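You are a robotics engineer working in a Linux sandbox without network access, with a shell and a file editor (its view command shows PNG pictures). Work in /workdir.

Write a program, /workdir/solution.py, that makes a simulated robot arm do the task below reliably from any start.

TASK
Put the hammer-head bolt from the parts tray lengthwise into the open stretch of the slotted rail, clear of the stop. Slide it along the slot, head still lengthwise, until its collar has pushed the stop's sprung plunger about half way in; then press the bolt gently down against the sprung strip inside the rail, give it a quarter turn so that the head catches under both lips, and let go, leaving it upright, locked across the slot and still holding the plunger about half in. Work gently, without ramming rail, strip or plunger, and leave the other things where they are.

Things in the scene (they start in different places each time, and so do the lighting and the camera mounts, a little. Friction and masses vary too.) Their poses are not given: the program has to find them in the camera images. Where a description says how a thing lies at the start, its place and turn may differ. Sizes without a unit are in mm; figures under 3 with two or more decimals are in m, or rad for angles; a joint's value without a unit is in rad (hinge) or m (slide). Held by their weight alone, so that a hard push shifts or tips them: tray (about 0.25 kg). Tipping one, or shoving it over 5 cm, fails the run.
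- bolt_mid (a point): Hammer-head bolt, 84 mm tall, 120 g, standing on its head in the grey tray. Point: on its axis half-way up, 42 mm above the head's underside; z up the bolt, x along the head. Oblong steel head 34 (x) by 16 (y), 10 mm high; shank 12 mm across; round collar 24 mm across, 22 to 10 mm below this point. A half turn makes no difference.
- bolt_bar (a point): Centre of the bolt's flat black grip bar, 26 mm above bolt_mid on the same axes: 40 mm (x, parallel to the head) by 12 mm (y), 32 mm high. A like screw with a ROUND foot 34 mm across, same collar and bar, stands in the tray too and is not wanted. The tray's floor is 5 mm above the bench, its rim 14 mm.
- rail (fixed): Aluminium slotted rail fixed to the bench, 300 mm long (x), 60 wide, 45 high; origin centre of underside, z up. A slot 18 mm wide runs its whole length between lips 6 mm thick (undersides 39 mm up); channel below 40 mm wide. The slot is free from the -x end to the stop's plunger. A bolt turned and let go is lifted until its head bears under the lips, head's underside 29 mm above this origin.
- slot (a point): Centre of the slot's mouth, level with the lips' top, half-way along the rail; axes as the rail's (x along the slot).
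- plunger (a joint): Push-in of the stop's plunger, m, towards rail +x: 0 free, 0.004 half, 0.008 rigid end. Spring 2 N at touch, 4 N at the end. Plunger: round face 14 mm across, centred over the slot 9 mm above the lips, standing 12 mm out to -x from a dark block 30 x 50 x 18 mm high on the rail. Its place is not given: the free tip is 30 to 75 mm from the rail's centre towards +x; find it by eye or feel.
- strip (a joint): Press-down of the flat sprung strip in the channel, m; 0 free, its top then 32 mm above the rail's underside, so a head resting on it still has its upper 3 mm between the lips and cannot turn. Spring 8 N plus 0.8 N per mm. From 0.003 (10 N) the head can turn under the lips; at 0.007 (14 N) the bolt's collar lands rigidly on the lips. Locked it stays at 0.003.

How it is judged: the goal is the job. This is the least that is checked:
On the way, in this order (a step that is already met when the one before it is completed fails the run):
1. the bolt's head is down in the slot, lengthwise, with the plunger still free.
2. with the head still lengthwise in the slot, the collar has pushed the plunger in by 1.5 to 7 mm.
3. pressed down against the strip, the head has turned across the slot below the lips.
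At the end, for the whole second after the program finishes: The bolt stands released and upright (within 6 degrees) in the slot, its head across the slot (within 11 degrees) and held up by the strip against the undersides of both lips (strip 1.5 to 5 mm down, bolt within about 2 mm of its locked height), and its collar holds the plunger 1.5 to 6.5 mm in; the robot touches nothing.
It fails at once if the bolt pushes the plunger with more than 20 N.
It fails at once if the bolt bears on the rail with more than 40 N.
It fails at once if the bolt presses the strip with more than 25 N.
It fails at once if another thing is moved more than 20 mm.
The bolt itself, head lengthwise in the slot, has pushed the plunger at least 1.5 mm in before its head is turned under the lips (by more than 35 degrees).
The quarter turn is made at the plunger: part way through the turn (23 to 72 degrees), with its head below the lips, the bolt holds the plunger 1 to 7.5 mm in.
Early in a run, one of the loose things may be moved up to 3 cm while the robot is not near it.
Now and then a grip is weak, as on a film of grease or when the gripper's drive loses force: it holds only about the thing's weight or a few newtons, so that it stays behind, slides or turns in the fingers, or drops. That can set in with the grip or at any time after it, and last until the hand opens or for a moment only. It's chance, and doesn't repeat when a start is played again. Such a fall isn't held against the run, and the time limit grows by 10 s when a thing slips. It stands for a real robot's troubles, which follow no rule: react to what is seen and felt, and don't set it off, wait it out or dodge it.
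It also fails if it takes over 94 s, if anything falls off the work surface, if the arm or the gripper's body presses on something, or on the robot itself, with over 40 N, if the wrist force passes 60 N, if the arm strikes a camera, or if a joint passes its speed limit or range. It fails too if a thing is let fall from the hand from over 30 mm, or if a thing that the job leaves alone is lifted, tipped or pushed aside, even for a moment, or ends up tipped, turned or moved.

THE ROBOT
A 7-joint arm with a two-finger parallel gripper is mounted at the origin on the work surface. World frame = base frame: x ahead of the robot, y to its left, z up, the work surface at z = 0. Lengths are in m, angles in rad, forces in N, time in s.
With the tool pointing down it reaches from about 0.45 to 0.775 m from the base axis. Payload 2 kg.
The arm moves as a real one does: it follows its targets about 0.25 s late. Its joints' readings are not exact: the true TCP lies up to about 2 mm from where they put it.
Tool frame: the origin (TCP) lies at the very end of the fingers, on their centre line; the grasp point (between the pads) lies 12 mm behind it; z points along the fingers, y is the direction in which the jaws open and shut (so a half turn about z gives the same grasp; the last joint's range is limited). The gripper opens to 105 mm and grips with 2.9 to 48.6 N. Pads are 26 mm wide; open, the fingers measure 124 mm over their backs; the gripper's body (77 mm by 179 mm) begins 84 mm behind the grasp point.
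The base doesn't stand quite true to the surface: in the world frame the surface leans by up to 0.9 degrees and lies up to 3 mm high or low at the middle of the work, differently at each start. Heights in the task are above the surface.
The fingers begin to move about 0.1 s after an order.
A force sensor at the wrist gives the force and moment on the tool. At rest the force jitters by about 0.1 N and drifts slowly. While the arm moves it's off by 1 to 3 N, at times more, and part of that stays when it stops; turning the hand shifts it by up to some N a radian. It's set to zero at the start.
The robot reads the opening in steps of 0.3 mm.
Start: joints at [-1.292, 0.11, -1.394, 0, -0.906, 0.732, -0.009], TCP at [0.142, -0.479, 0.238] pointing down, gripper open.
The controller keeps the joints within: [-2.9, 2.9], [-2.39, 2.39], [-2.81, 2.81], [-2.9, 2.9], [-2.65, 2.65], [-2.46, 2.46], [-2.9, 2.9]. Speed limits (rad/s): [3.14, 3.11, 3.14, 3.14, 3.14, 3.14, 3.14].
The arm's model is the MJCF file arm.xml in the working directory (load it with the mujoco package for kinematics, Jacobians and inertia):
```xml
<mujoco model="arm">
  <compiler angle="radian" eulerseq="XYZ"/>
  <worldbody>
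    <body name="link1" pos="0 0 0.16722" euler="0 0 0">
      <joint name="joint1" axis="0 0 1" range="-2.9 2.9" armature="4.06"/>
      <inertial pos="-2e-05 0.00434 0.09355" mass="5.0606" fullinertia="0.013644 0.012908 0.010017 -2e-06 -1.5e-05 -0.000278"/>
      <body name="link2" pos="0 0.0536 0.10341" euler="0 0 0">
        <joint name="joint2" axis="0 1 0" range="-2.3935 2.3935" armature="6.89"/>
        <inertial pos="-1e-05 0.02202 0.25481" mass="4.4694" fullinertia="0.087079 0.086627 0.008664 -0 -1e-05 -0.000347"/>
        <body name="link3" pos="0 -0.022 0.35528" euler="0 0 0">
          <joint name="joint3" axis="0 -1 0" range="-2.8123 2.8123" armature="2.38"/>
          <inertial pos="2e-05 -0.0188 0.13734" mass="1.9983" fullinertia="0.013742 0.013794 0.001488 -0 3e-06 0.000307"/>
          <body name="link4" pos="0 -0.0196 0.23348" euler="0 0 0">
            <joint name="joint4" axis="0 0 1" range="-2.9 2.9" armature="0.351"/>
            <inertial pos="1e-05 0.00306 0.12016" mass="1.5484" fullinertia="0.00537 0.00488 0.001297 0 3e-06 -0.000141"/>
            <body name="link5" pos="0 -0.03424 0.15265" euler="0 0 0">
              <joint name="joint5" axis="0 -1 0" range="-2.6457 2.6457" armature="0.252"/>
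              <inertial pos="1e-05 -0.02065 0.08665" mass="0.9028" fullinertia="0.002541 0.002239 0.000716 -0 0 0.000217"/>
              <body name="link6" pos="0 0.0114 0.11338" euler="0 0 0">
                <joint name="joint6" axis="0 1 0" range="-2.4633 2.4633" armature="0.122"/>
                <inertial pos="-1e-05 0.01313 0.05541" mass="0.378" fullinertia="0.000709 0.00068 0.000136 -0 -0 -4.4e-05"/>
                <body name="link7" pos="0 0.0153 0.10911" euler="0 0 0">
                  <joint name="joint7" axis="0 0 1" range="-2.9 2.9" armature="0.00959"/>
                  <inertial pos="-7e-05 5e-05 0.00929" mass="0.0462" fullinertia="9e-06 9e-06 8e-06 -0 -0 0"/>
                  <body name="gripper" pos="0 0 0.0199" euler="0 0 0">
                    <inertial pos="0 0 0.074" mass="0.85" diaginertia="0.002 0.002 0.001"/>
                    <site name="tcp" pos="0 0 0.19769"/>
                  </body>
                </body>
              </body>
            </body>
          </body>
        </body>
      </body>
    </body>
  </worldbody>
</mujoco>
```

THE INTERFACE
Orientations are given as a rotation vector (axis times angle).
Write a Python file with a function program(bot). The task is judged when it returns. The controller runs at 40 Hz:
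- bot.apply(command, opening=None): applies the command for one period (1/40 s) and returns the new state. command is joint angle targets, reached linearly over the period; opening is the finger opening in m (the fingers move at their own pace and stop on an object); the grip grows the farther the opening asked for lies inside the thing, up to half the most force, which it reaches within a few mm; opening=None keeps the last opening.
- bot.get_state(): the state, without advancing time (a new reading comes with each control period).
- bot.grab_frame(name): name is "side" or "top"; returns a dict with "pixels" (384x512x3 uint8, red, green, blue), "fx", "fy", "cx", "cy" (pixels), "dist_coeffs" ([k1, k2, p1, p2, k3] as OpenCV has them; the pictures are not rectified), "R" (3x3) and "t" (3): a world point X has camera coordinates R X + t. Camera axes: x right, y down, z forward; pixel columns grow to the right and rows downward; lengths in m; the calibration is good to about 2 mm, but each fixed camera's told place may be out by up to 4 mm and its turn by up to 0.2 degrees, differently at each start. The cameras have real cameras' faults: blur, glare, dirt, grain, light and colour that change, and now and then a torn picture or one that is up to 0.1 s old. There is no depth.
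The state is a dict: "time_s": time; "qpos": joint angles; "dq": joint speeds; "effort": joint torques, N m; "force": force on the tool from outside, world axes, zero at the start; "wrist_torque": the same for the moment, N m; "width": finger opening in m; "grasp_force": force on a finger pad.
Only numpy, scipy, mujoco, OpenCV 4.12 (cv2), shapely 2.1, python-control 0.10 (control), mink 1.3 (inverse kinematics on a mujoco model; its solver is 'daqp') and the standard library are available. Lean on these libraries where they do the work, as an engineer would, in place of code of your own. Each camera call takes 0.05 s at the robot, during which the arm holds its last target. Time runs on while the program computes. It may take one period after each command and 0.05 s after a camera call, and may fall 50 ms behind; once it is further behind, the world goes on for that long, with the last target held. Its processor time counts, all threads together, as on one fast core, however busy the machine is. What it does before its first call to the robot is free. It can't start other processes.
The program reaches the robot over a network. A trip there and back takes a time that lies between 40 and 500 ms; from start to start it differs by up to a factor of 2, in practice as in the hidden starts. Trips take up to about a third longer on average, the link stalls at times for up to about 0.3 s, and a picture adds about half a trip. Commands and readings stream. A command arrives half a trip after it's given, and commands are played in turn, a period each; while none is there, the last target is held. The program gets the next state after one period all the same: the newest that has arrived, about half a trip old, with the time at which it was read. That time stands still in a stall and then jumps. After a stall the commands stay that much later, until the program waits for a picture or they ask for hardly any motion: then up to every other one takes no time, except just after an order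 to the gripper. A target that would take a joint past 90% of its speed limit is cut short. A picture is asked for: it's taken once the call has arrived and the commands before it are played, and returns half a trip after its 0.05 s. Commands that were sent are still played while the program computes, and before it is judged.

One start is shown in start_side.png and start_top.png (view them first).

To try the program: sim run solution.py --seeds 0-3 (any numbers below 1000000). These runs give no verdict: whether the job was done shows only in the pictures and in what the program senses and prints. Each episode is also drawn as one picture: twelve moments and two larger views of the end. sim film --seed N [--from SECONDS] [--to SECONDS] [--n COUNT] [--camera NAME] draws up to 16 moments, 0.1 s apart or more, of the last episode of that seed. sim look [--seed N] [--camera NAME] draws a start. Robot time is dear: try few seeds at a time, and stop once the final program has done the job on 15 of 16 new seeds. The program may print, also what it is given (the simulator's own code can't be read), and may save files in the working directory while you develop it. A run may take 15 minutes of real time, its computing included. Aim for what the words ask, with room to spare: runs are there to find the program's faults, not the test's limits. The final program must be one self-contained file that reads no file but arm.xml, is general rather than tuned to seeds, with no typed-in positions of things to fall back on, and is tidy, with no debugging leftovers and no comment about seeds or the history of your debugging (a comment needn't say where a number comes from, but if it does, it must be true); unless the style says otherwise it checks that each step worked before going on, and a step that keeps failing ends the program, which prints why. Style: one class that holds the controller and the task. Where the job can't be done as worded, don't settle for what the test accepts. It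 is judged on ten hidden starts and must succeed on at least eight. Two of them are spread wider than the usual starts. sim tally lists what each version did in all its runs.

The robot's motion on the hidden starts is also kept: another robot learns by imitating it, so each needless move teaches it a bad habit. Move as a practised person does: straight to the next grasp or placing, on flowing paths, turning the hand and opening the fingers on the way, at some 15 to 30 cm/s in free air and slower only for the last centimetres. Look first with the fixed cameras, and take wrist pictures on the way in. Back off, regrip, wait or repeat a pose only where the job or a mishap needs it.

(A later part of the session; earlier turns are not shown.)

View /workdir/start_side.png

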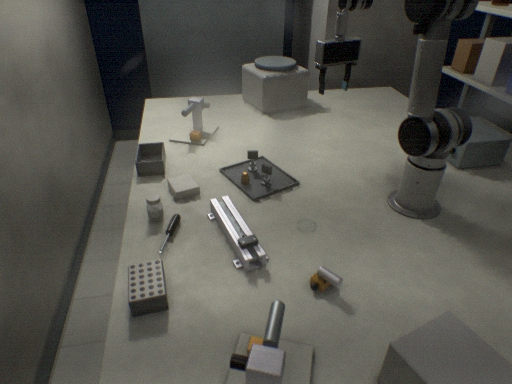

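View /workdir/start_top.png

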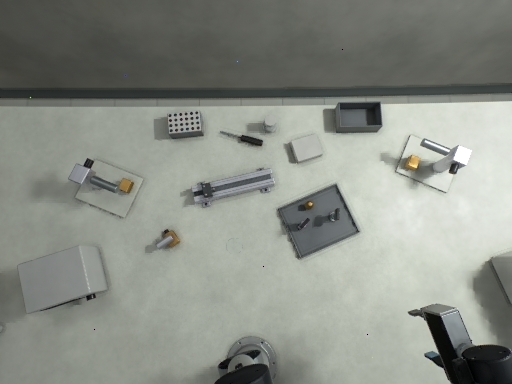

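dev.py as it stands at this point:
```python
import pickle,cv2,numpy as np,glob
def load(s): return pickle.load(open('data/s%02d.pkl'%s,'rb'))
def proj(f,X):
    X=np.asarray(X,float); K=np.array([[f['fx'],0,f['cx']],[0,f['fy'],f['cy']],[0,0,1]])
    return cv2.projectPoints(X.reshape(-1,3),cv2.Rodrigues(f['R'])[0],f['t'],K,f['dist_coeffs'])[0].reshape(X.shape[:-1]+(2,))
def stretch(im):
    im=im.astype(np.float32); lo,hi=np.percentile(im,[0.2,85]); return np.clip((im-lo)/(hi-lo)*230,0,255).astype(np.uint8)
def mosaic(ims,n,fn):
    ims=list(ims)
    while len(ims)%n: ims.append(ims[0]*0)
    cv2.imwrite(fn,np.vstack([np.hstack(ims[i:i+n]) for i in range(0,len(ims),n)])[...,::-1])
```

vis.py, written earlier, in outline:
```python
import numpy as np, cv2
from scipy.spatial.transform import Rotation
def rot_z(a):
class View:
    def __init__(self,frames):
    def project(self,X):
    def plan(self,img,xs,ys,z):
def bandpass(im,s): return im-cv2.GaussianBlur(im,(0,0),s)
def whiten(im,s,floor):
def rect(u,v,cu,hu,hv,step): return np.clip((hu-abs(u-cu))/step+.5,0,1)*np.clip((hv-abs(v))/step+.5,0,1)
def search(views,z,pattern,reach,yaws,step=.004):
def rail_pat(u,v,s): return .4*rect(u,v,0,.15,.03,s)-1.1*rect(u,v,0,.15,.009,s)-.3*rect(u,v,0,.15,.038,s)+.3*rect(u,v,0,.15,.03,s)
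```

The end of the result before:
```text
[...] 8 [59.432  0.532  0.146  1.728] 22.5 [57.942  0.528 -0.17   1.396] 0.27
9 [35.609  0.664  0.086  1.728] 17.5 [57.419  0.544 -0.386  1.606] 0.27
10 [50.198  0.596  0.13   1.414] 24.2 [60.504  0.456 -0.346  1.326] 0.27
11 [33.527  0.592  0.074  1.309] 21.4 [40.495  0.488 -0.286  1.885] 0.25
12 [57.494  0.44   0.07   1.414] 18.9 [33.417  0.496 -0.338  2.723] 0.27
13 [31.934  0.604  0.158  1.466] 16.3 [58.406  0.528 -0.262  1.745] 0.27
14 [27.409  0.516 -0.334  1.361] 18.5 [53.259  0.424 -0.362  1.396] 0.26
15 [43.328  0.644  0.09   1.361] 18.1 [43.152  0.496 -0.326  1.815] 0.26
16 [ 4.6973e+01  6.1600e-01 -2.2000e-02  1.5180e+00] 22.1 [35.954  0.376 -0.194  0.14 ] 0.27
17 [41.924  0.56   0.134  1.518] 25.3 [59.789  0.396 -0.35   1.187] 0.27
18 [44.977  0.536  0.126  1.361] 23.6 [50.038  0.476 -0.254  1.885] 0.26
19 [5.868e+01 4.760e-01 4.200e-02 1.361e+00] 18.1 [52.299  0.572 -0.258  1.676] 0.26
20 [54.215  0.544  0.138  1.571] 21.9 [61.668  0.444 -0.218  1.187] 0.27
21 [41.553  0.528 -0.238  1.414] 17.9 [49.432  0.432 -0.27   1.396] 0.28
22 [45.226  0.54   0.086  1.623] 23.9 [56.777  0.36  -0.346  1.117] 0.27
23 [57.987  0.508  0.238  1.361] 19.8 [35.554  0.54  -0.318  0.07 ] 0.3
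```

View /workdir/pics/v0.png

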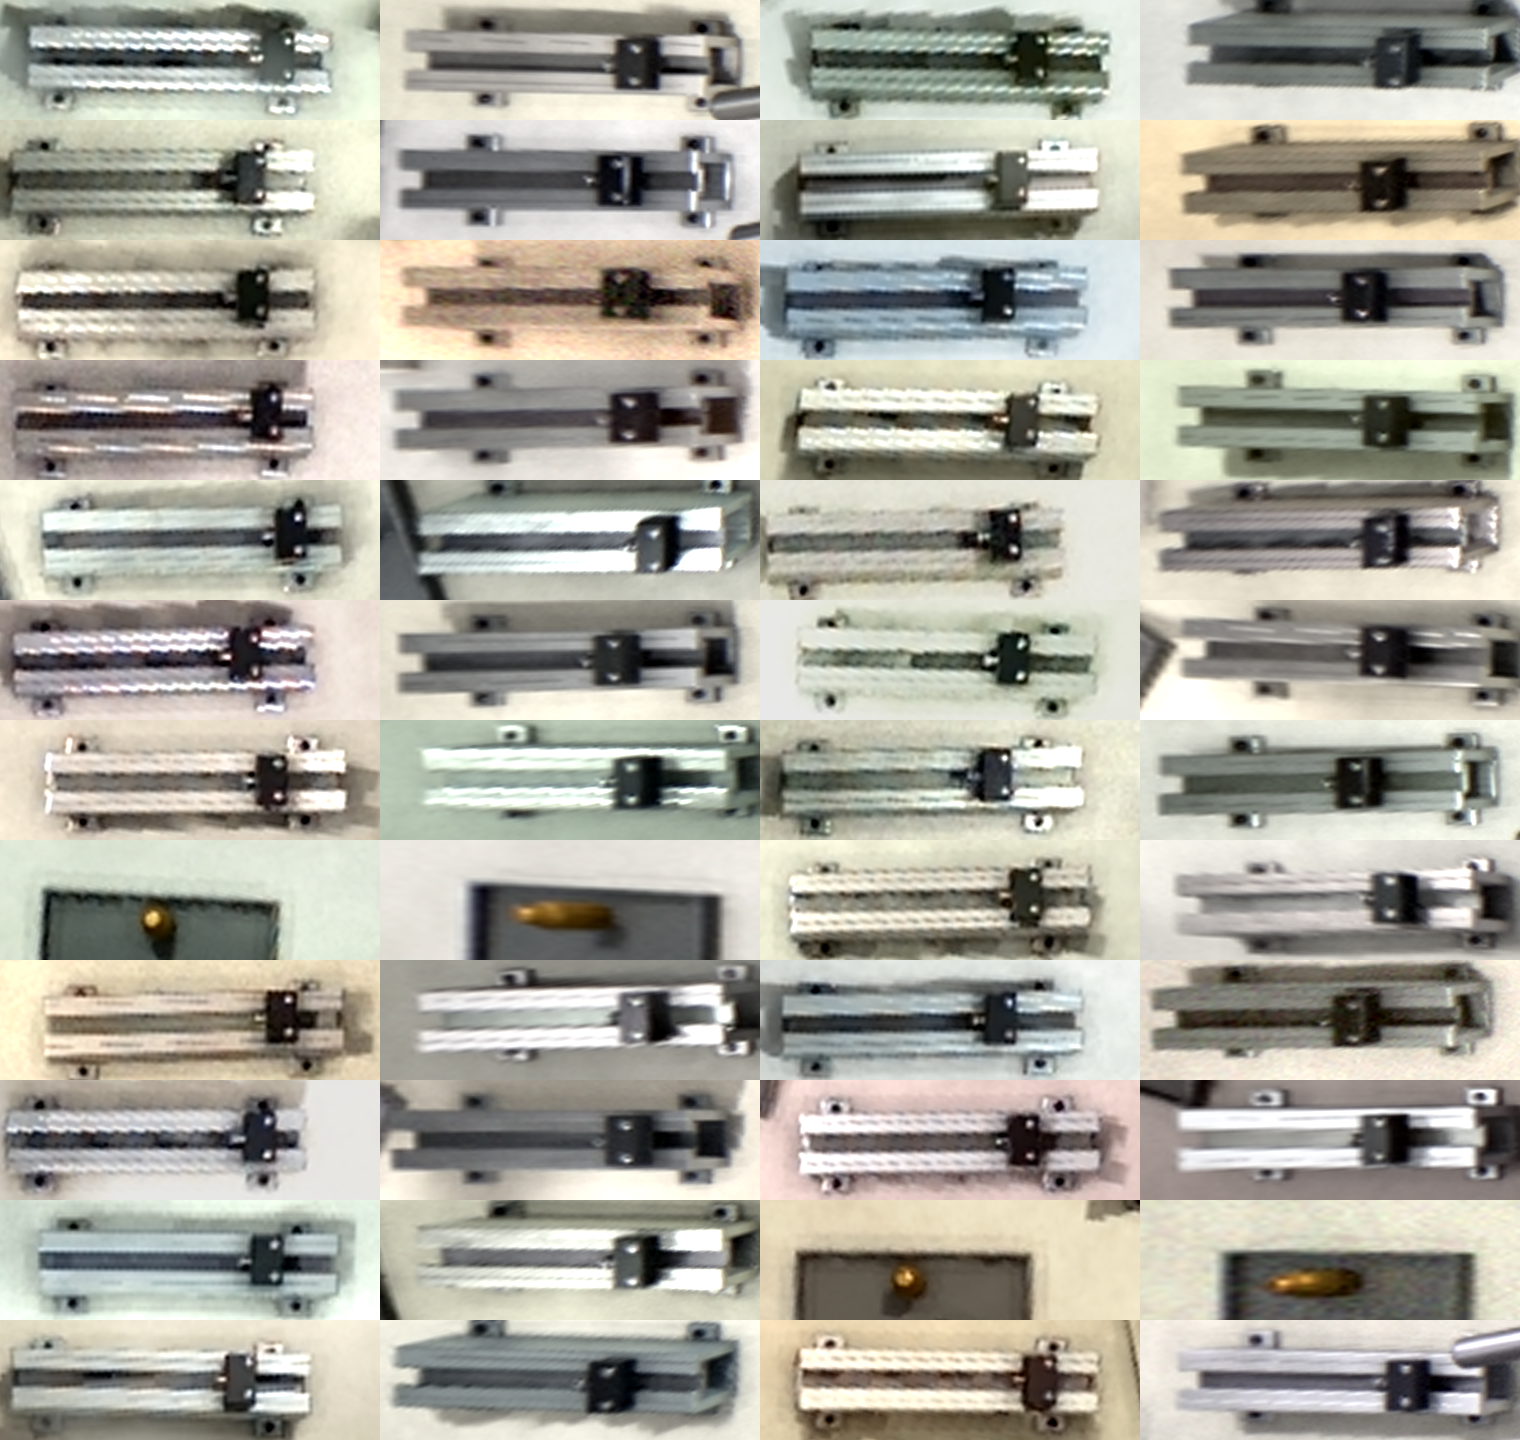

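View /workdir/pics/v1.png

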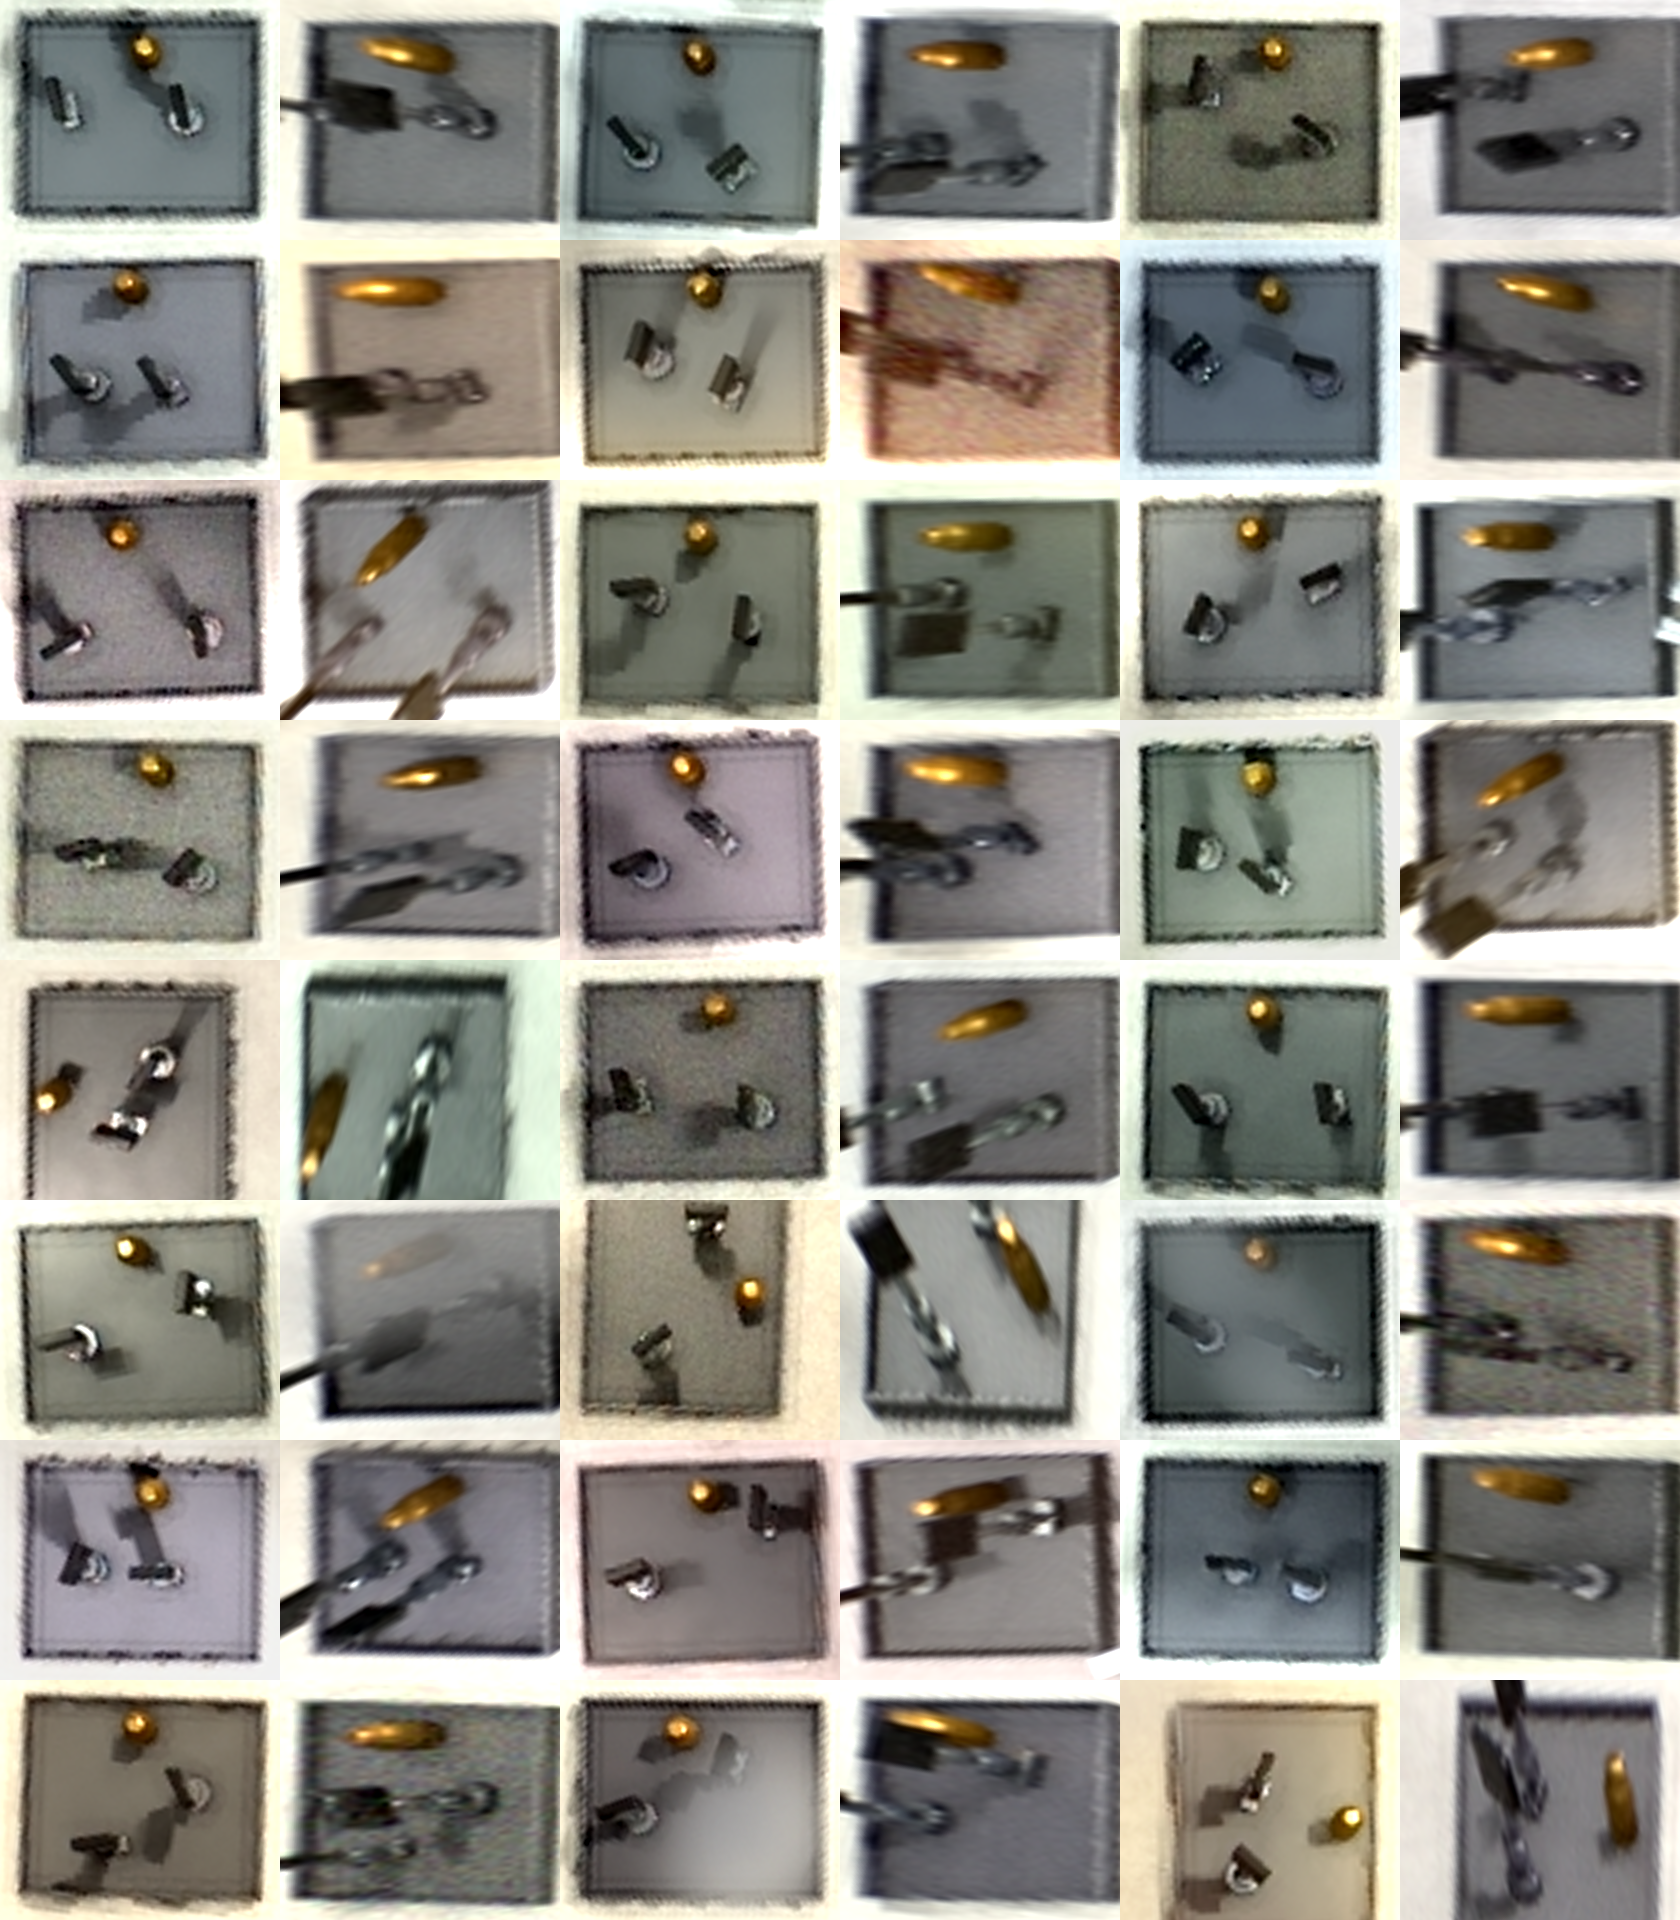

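```bash
cd /workdir; cat > vis.py <<'E'
import numpy as np, cv2
from collections import namedtuple
from scipy.optimize import least_squares
from scipy.spatial.transform import Rotation
cv2.setNumThreads(1)
MM=1e-3
def rot_z(a):
    c,s=np.cos(a),np.sin(a); return np.array([[c,-s,0],[s,c,0],[0,0,1.]])

class View:
    def __init__(self,frames):
        f=frames[0]
        self.told=np.array(f['R']),np.array(f['t']); self.focal=np.array([f['fx'],f['fy']]); self.centre=np.array([f['cx'],f['cy']]); self.dist=np.array(f['dist_coeffs'])
        self.correct(np.zeros(6))
        self.rgb=np.mean([g['pixels'] for g in frames],0).astype(np.float32)
        self.grey=self.rgb@np.float32([.3,.59,.11])
    def correct(self,e):
        R,t=self.told
        self.eye=-R.T@t+e[:3]; self.R=cv2.Rodrigues(e[3:])[0]@R
    def project(self,X):
        c=(X-self.eye)@self.R.T; x,y=c[...,0]/c[...,2],c[...,1]/c[...,2]
        k1,k2,p1,p2,k3=self.dist; r=x*x+y*y; g=1+r*(k1+r*(k2+r*k3))
        return np.stack([x*g+2*p1*x*y+p2*(r+2*x*x),y*g+p1*(r+2*y*y)+2*p2*x*y],-1)*self.focal+self.centre
    def sample(self,img,X):
        return cv2.remap(img,self.project(X).astype(np.float32),None,cv2.INTER_LINEAR,borderMode=cv2.BORDER_REPLICATE)
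def blur(im,s): return cv2.GaussianBlur(im,(0,0),s)
def bandpass(im,s): return im-blur(im,s)
def whiten(im,s,floor):
    b=bandpass(im,s); return b/np.sqrt(blur(b*b,3*s)+floor**2)

Part=namedtuple('Part','points faces normals labels')
def prism(outline,z0,z1,top,sides):
    n=len(outline); o=np.array(outline,float)
    pts=np.vstack([np.c_[o,np.full(n,z0)],np.c_[o,np.full(n,z1)]])*MM
    d=np.roll(o,-1,0)-o
    faces=[np.arange(n,2*n),np.arange(n)]+[np.array([i,(i+1)%n,(i+1)%n+n,i+n]) for i in range(n)]
    return Part(pts,faces,np.vstack([[0,0,1],[0,0,-1],np.c_[d[:,1],-d[:,0],np.zeros(n)]]),[top,top]+sides)
def box(x0,x1,y0,y1,z0,z1,name):
    return prism([(x1,y0),(x1,y1),(x0,y1),(x0,y0)],z0,z1,name+' top',[name+s for s in (' +x',' +y',' -x',' -y')])
def disc(r,z0,z1,name,x=0,y=0):
    a=np.arange(12)*np.pi/6
    return prism(np.c_[x+1.023*r*np.cos(a),y+1.023*r*np.sin(a)],z0,z1,name+' top',[name+' side']*12)

class Shape:
    """tiers of convex parts, bottom-up"""
    def __init__(self,*tiers):
        parts=[(k,p) for k,t in enumerate(tiers) for p in t]
        self.points=np.vstack([p.points for _,p in parts]); start=np.cumsum([0]+[len(p.points) for _,p in parts])
        self.faces=[f+s for (_,p),s in zip(parts,start) for f in p.faces]
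        self.normals=np.vstack([p.normals for _,p in parts]); self.labels=[l for _,p in parts for l in p.labels]
        self.anchors=self.points[[f[0] for f in self.faces]]
        self.tier=np.array([k for k,p in parts for _ in p.faces]); self.middle=np.array([p.points.mean(0) for _,p in parts for _ in p.faces])
    def polygons(self,view,R,p):
        eye=(view.eye-p)@R; uv=view.project(self.points@R.T+p)
        front=((eye-self.anchors)*self.normals).sum(1)>0
        order=np.lexsort((-np.linalg.norm(self.middle-eye,axis=1),self.tier))
        return [(self.labels[i],uv[self.faces[i]]) for i in order if front[i]]

def screw(foot): return Shape([foot],[disc(6,10,20,'shank')],[disc(12,20,32,'collar')],[disc(6,32,52,'shank')],[box(-20,20,-6,6,52,84,'bar')])
BOLT=screw(box(-17,17,-8,8,0,10,'foot')); DECOY=screw(disc(17,0,10,'foot'))
STOP=Shape([box(0,12,-7,7,47,61,'plunger')],[box(12,42,-25,25,45,63,'block')])
RAIL=Shape([box(x-12,x+12,y-9,y+9,0,5,'tab') for x in (-115,115) for y in (-39,39)],[disc(4,5,8,'cap',x,y) for x in (-115,115) for y in (-39,39)],
   [box(-150,150,-30,30,0,8,'base')],[box(-150,150,-20,20,8,32,'strip')],[box(-150,150,-30,-20,8,39,'wall'),box(-150,150,20,30,8,39,'wall')],[box(-150,150,-30,-9,39,45,'wall'),box(-150,150,9,30,39,45,'wall')])
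def tray_shape(a=120,b=100,w=4):
    return Shape([box(-a,a,-b,b,0,5,'floor')],[box(-a,a,-b,w-b,0,14,'rim0'),box(-a,a,b-w,b,0,14,'rim1'),box(-a,w-a,-b,b,0,14,'rim2'),box(a-w,a,-b,b,0,14,'rim3')])
TRAY=tray_shape()

class Patch:
    def __init__(self,view,around,margin=5,fine=6,wide=2.5,psf=.6,trust=None):
        uv=np.vstack([p for _,p in around]); self.view=view
        self.lo=np.maximum(np.floor(uv.min(0)-margin),0).astype(int); hi=np.minimum(np.ceil(uv.max(0)+margin),view.grey.shape[::-1]).astype(int)
        self.window=np.s_[self.lo[1]:hi[1],self.lo[0]:hi[0]]
        self.image=view.grey[self.window]; self.fine,self.wide,self.psf=fine,wide,psf
        h,w=self.image.shape
        self.owner=(np.arange(h*fine)[:,None]//fine*w+np.arange(w*fine)//fine).ravel()
        self.trust=np.ones((h,w),np.float32) if trust is None else trust[self.window].astype(np.float32)
        self.names={}
    def paint(self,polys):
        h,w=self.image.shape; canvas=np.zeros((h*self.fine,w*self.fine),np.uint8)
        for label,uv in polys:
            cv2.fillConvexPoly(canvas,(((uv-self.lo+.5)*self.fine-.5)*16).round().astype(np.int32),self.names.setdefault(label,len(self.names)+1),shift=4)
        return canvas
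    def filter(self,im,extra=0): 
        return bandpass(blur(im,np.hypot(self.psf,extra)),self.wide+extra)
    def shade(self,polys,tones):
        lut=np.full(256,tones.mean(),np.float32); lut[:len(tones)]=tones
        return cv2.resize(cv2.LUT(self.paint(polys),lut),self.image.shape[::-1],interpolation=cv2.INTER_AREA)
    def explain(self,polys,extra=0,noise=None):
        canvas=self.paint(polys); n=len(self.names)+1
        cover=(np.bincount(self.owner*n+canvas.ravel(),minlength=self.image.size*n).reshape(*self.image.shape,n)/self.fine**2).astype(np.float32)
        A=self.filter(cover[...,1:].copy(),extra).reshape(-1,n-1).astype(float)
        b=bandpass(blur(self.image,extra) if extra else self.image,self.wide+extra).ravel()
        w=t=self.trust.ravel()
        for _ in range(3):
            N=(A.T*w)@A+.02*np.eye(n-1); tones=np.linalg.solve(N,A.T@(w*b)); r=b-A@tones
            s=noise or 1.5*np.median(abs(r[t>0]))+.3
            w=t/(1+(r/(3*s))**2)
        self.A,self.N,self.r,self.w,self.noise,self.tones=A,N,r,w,s,np.r_[0,tones]
        return 9*(t*np.log1p((r/(3*s))**2)).sum()

def fit(patches,draw,p,steps,softness=(1.5,1.5,.8,.8,0,0,0,0),prior=None):
    p=np.array(p,float); steps=np.array(steps,float); p0=p.copy(); k=len(p)
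    stiff=np.zeros(k) if prior is None else (steps/np.array(prior))**2
    for extra in softness:
        H,g=np.diag(stiff+1e-3),stiff*(p0-p)/steps
        for q in patches:
            q.explain(draw(q.view,p),extra)
            J=np.array([q.filter(q.shade(draw(q.view,p+d),q.tones)-q.shade(draw(q.view,p-d),q.tones),extra).ravel()/2 for d in np.diag(steps)]).T
            J=J-q.A@np.linalg.solve(q.N,(q.A.T*q.w)@J)
            H=H+(J.T*q.w)@J/q.noise**2; g=g+J.T@(q.w*q.r)/q.noise**2
        p+=steps*np.clip(1.3*np.linalg.solve(H,g),-4,4)
    return p,np.linalg.inv(H)*np.outer(steps,steps)

def rect(u,v,cu,hu,hv,step): return np.clip((hu-abs(u-cu))/step+.5,0,1)*np.clip((hv-abs(v))/step+.5,0,1)
def plan_grid(z,step):
    x,y=np.meshgrid(np.arange(.15,.9,step),np.arange(-.7,.6,step),indexing='ij'); return np.stack([x,y,x*0+z],-1)
def match(ims,grid,pattern,yaws,step,wide):
    n=int(.18/step); a,b=np.mgrid[-n:n+1,-n:n+1]*step
    best=[]
    for yaw in yaws:
        c,s=np.cos(yaw),np.sin(yaw)
        k=bandpass(pattern(a*c+b*s,b*c-a*s,step).astype(np.float32),wide); k/=np.linalg.norm(k)
        sc=np.min([cv2.filter2D(im,-1,k,borderType=cv2.BORDER_CONSTANT) for im in ims],0)
        i,j=np.unravel_index(sc.argmax(),sc.shape); best.append((sc[i,j],*grid[i,j,:2],yaw))
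    return np.array(max(best))
def spot_tray(views):
    g=plan_grid(.012,.006)
    ims=[whiten(v.sample(np.log(v.grey+15),g),5,.05) for v in views]
    return match(ims,g,lambda u,v,s:-rect(u,v,0,.12,.1,s),np.radians(np.arange(0,180,4)),.006,5)
def spot_rail(views,tray):
    g=plan_grid(.045,.004); loc=(g-[*tray[:2],0])@rot_z(tray[2])
    clear=1-rect(loc[...,0],loc[...,1],0,.135,.115,.004)
    im=sum(whiten(v.sample(np.log(v.grey+15),g),3,.03) for v in views)*clear.astype(np.float32)
    r=match([im],g,lambda u,v,s:.4*rect(u,v,0,.15,.03,s)-1.1*rect(u,v,0,.15,.009,s),np.radians(np.arange(0,180,3)),.004,3)
    u,w=np.meshgrid(np.arange(-.14,.1401,.002),[-.02,-.016,.016,.02])
    X=np.stack([u,w,u*0+.058],-1)@rot_z(r[3]).T+[r[1],r[2],0]
    prof=sum(v.sample(np.log(v.grey+15),X).mean(0) for v in views)
    at=u[0,7+np.convolve(prof,np.ones(15),'valid').argmin()]
    return r[0],r[1],r[2],r[3]+np.pi*(at<0),abs(at)-.027
def draw_rail(v,p,z=0):
    R=rot_z(p[2]); o=np.array([p[0],p[1],z])
    return RAIL.polygons(v,R,o)+STOP.polygons(v,R,o+R[:,0]*p[3])
def draw_tray(v,p,z=0,T=None): return (T or TRAY).polygons(v,rot_z(p[2]),np.array([p[0],p[1],z]))
def show(q,k=5):
    m=(q.A@q.tones[1:]).reshape(q.image.shape); r=q.r.reshape(m.shape); s=100/np.percentile(abs(m+r),99)
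    im=np.hstack([np.clip(128+s*x,0,255) for x in (m+r,m,r*q.trust)]).astype(np.uint8)
    return cv2.cvtColor(cv2.resize(im,None,fx=k,fy=k,interpolation=cv2.INTER_CUBIC),cv2.COLOR_GRAY2RGB)
def pad(im,h,w):
    o=np.zeros((h,w,3),np.uint8); im=im[:h,:w]; o[:im.shape[0],:im.shape[1]]=im; return o
E
cat > t2.py <<'E'
from dev import *; from vis import *; import time
np.set_printoptions(suppress=True,linewidth=200,precision=1)
out={};ims=[];acc=[[],[]]
for s in range(24):
    fr=load(s); V=[View(fr[0::2]),View(fr[1::2])]
    t=time.time()
    q=spot_tray(V); r=spot_rail(V,q[1:]); t1=time.time()
    R=[];T=[]
    for k,v in enumerate(V):
        P=Patch(v,draw_rail(v,r[1:]),fine=5); p,C=fit([P],draw_rail,r[1:],[.001,.001,.008,.001]); R.append(p)
        if s<6: ims.append(pad(show(P,3),330,930))
        u,w=np.meshgrid(np.arange(-.19,.19,.0005),np.arange(-.06,.06,.0005))
        im=v.sample(v.grey,np.stack([u,w,u*0+(.045,.005)[k]],-1)@rot_z(p[2]).T+[p[0],p[1],0]); acc[k].append((im-im.mean())/im.std())
        dr=lambda v,p:draw_tray(v,p,0,tray_shape(*p[3:]))
        P=Patch(v,draw_tray(v,q[1:]),fine=4,margin=6); p,C=fit([P],dr,[*q[1:],120,100],[.001,.001,.008,1,1]); T.append(p)
    print(s,round(q[0]),round(r[0]),R[0]*1e3,(R[1]-R[0])*1e3,(R[0]-r[1:])*1e3,T[0][3:],T[1][3:],(T[1]-T[0])[:3]*1e3,round(t1-t,2),round(time.time()-t1,2))
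    out[s]=(R,T)
mosaic(ims,2,'pics/v0.png');pickle.dump(out,open('coarse.pkl','wb'))
cv2.imwrite('pics/v1.png',cv2.resize(np.clip(150+60*np.vstack([np.mean(a,0) for a in acc]),0,255),None,fx=2,fy=2))
E
export OMP_NUM_THREADS=1 OPENBLAS_NUM_THREADS=1; python t2.py
```

View /workdir/pics/v0.png

View /workdir/pics/v1.png

```text
0 34 47 [ 562.9  189.9 1328.5   64.2] [  0.7  20.2  -2.  -26.8] [ -3.1 -18.1  19.5  17.2] [125.6 105.2] [115.5  99.8] [-3.2  5.7  3.9] 0.33 0.37
1 34 39 [ 653.3  153.1 1796.6   44.1] [ 5.5 -0.6 -2.7 -0.1] [-0.7 -2.9 16.4  1.1] [123.5 105.2] [124.8 102.5] [ 5.6  8.1 -8.4] 0.31 0.36
2 28 33 [ 588.2  170.1 1361.9   42.3] [ 0.1 -3.   6.1  7.4] [-1.8 -5.9  0.6 11.3] [119.4  99.9] [117.4  99.3] [3.3 8.1 4. ] 0.34 0.35
3 27 47 [ 554.6  162.1 1606.9   22.9] [-0.6 -3.6  3.6  8. ] [  0.6 -13.9 -16.3  11.9] [120.9 104.7] [115.8  99.1] [ 2.8  2.7 -3.2] 0.32 0.29
4 31 51 [ 680.5   38.5 1357.7   48.6] [4.8 1.4 5.5 4.3] [ -5.5 -21.5  -3.7  21.6] [124.3 105.7] [117.8  99.8] [ 3.9  1.  12.2] 0.29 0.33
5 35 46 [ 667.6  140.1 1458.7   27.7] [ 1.8  0.3  6.2 -0.8] [ -2.4 -19.9  -7.4  20.7] [122.4 100.9] [115.6  98.5] [6.1 7.1 3. ] 0.32 0.33
6 27 46 [ 671.8    6.4 1507.4   58.9] [  2.8  16.    1.2 -14.4] [ -2.2 -21.6 -11.1  21.9] [124.5 102.8] [116.9 105.1] [2.9 4.3 5.6] 0.33 0.31
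7 34 52 [ 582.9  139.4 1431.2   44. ] [ 1.8 -2.   3.8 -0.6] [ -3.1 -12.6  17.5  13. ] [122.6 104.9] [117.8 100.3] [ 7.7 -0.6 -0.2] 0.32 0.35
8 25 60 [ 534.1  148.  1713.9   68.8] [-3.1 -1.9 -1.5  0.2] [  0.1  12.  -14.  -14.2] [123.4 102.6] [118.6  99.7] [ 1.8 -0.  -0.1] 0.33 0.34
9 28 40 [ 665.    81.8 1710.9   30.9] [1.2 4.5 6.5 7.2] [  3.  -14.2 -16.9  13.9] [120.2  99.5] [119.1 100.4] [ 0.2 16.4  5.9] 0.31 0.3
10 29 50 [ 594.7  117.9 1393.    36.9] [  2.1  14.7   4.4 -10.3] [ -3.3 -22.1 -20.7  21.9] [122.8 105.4] [118.2 102.2] [ 3.4  3.9 15.4] 0.3 0.35
11 28 35 [ 591.3   71.5 1338.    36.1] [ 9.4  1.  -5.7  2.3] [-2.7 -4.5 29.   1.1] [118.8  97.9] [121.  101.9] [12.1  1.3 -7.9] 0.34 0.35
12 20 57 [ 438.6   76.3 1407.1   46.7] [ 4.9  0.6  7.9 -1.9] [-3.4  0.3 -6.6 -2.3] [120.3 102.5] [123.2 100.7] [5.5 1.8 4.5] 0.33 0.34
13 36 30 [ 602.9  138.4 1450.1   34.5] [-3.6 -3.8  0.3  1.9] [  0.9  -1.6 -16.    7.5] [125.5 102.8] [118.6  99.3] [-1.4  3.2  6.7] 0.32 0.37
14 33 30 [ 635.2   50.7 1757.8   59.5] [ 3.5 -3.2 -9.6  0.8] [-2.8 -5.3 30.  -5.5] [120.7 104.3] [115.4  99.9] [ 7.7  0.2 -2.9] 0.35 0.35
15 27 45 [ 605.7  101.6 1344.9   44.4] [  3.8  19.3   8.8 -12.1] [ -0.3 -10.4 -16.4   5.4] [120.7 102.7] [121.1 101.1] [ 8.7 11.8  4.4] 0.34 0.34
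16 19 44 [ 614.1  -16.8 1492.6   58.4] [ 5.2 -2.7 -0.2 -1.5] [  0.1   7.2 -25.9  -8.6] [126.  103.4] [122.6 102.2] [ 6.2 -2.3 -0.2] 0.29 0.32
17 39 45 [ 556.2  113.5 1505.2   40.6] [ 4.3 -2.3  3.1 -8.9] [ -1.8 -14.5 -13.3  21.6] [122.6 104.9] [124.4  99. ] [ 8.7  4.5 -2.7] 0.31 0.32
18 27 49 [ 530.9  101.4 1358.2   63.8] [-0.8 -5.6  2.8  9. ] [ -3.1 -14.6  -3.1  14.8] [122.1 100.1] [116.7 103.6] [ 2.   7.5 -2. ] 0.29 0.31
19 28 56 [ 473.6   42.8 1351.8   44.8] [ 3.9 -4.9  2.   0. ] [ -0.4   6.8  -9.5 -10.2] [123.4  99.5] [121.   99.7] [5.7 2.7 0.3] 0.3 0.32
20 32 54 [ 542.2  135.7 1582.6   50. ] [ 3.7  3.4 -5.5 -1.2] [ 0.2 -0.3 11.8 -1. ] [123.3 100.6] [118.9  99.6] [ 2.8 -2.4 -1. ] 0.32 0.34
21 34 32 [ 651.2   65.7 1359.6   40.4] [ -7.7  18.1  -6.1 -11.6] [  5.2 -18.3  -1.7  17.4] [120.8 105. ] [125.5 100.3] [ 1.2  7.7 -4.2] 0.32 0.32
22 34 47 [ 541.2   60.  1643.6   47.1] [-0.5  1.6  1.5  1.4] [ -0.8 -20.   20.4  20.1] [125.5 102.9] [120.4 103.3] [0.5 1.4 5.9] 0.31 0.33
23 24 58 [ 507.   236.9 1374.6   60.5] [ 0.1  2.8  6.2 -2.3] [ -3.  -11.1  13.2  11.5] [119.7 105. ] [125.9 100.3] [3.3 6.4 3.8] 0.31 0.34
[ WARN:0@16.175] global loadsave.cpp:1063 imwrite_ Unsupported depth image for selected encoder is fallbacked to CV_8U.
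```

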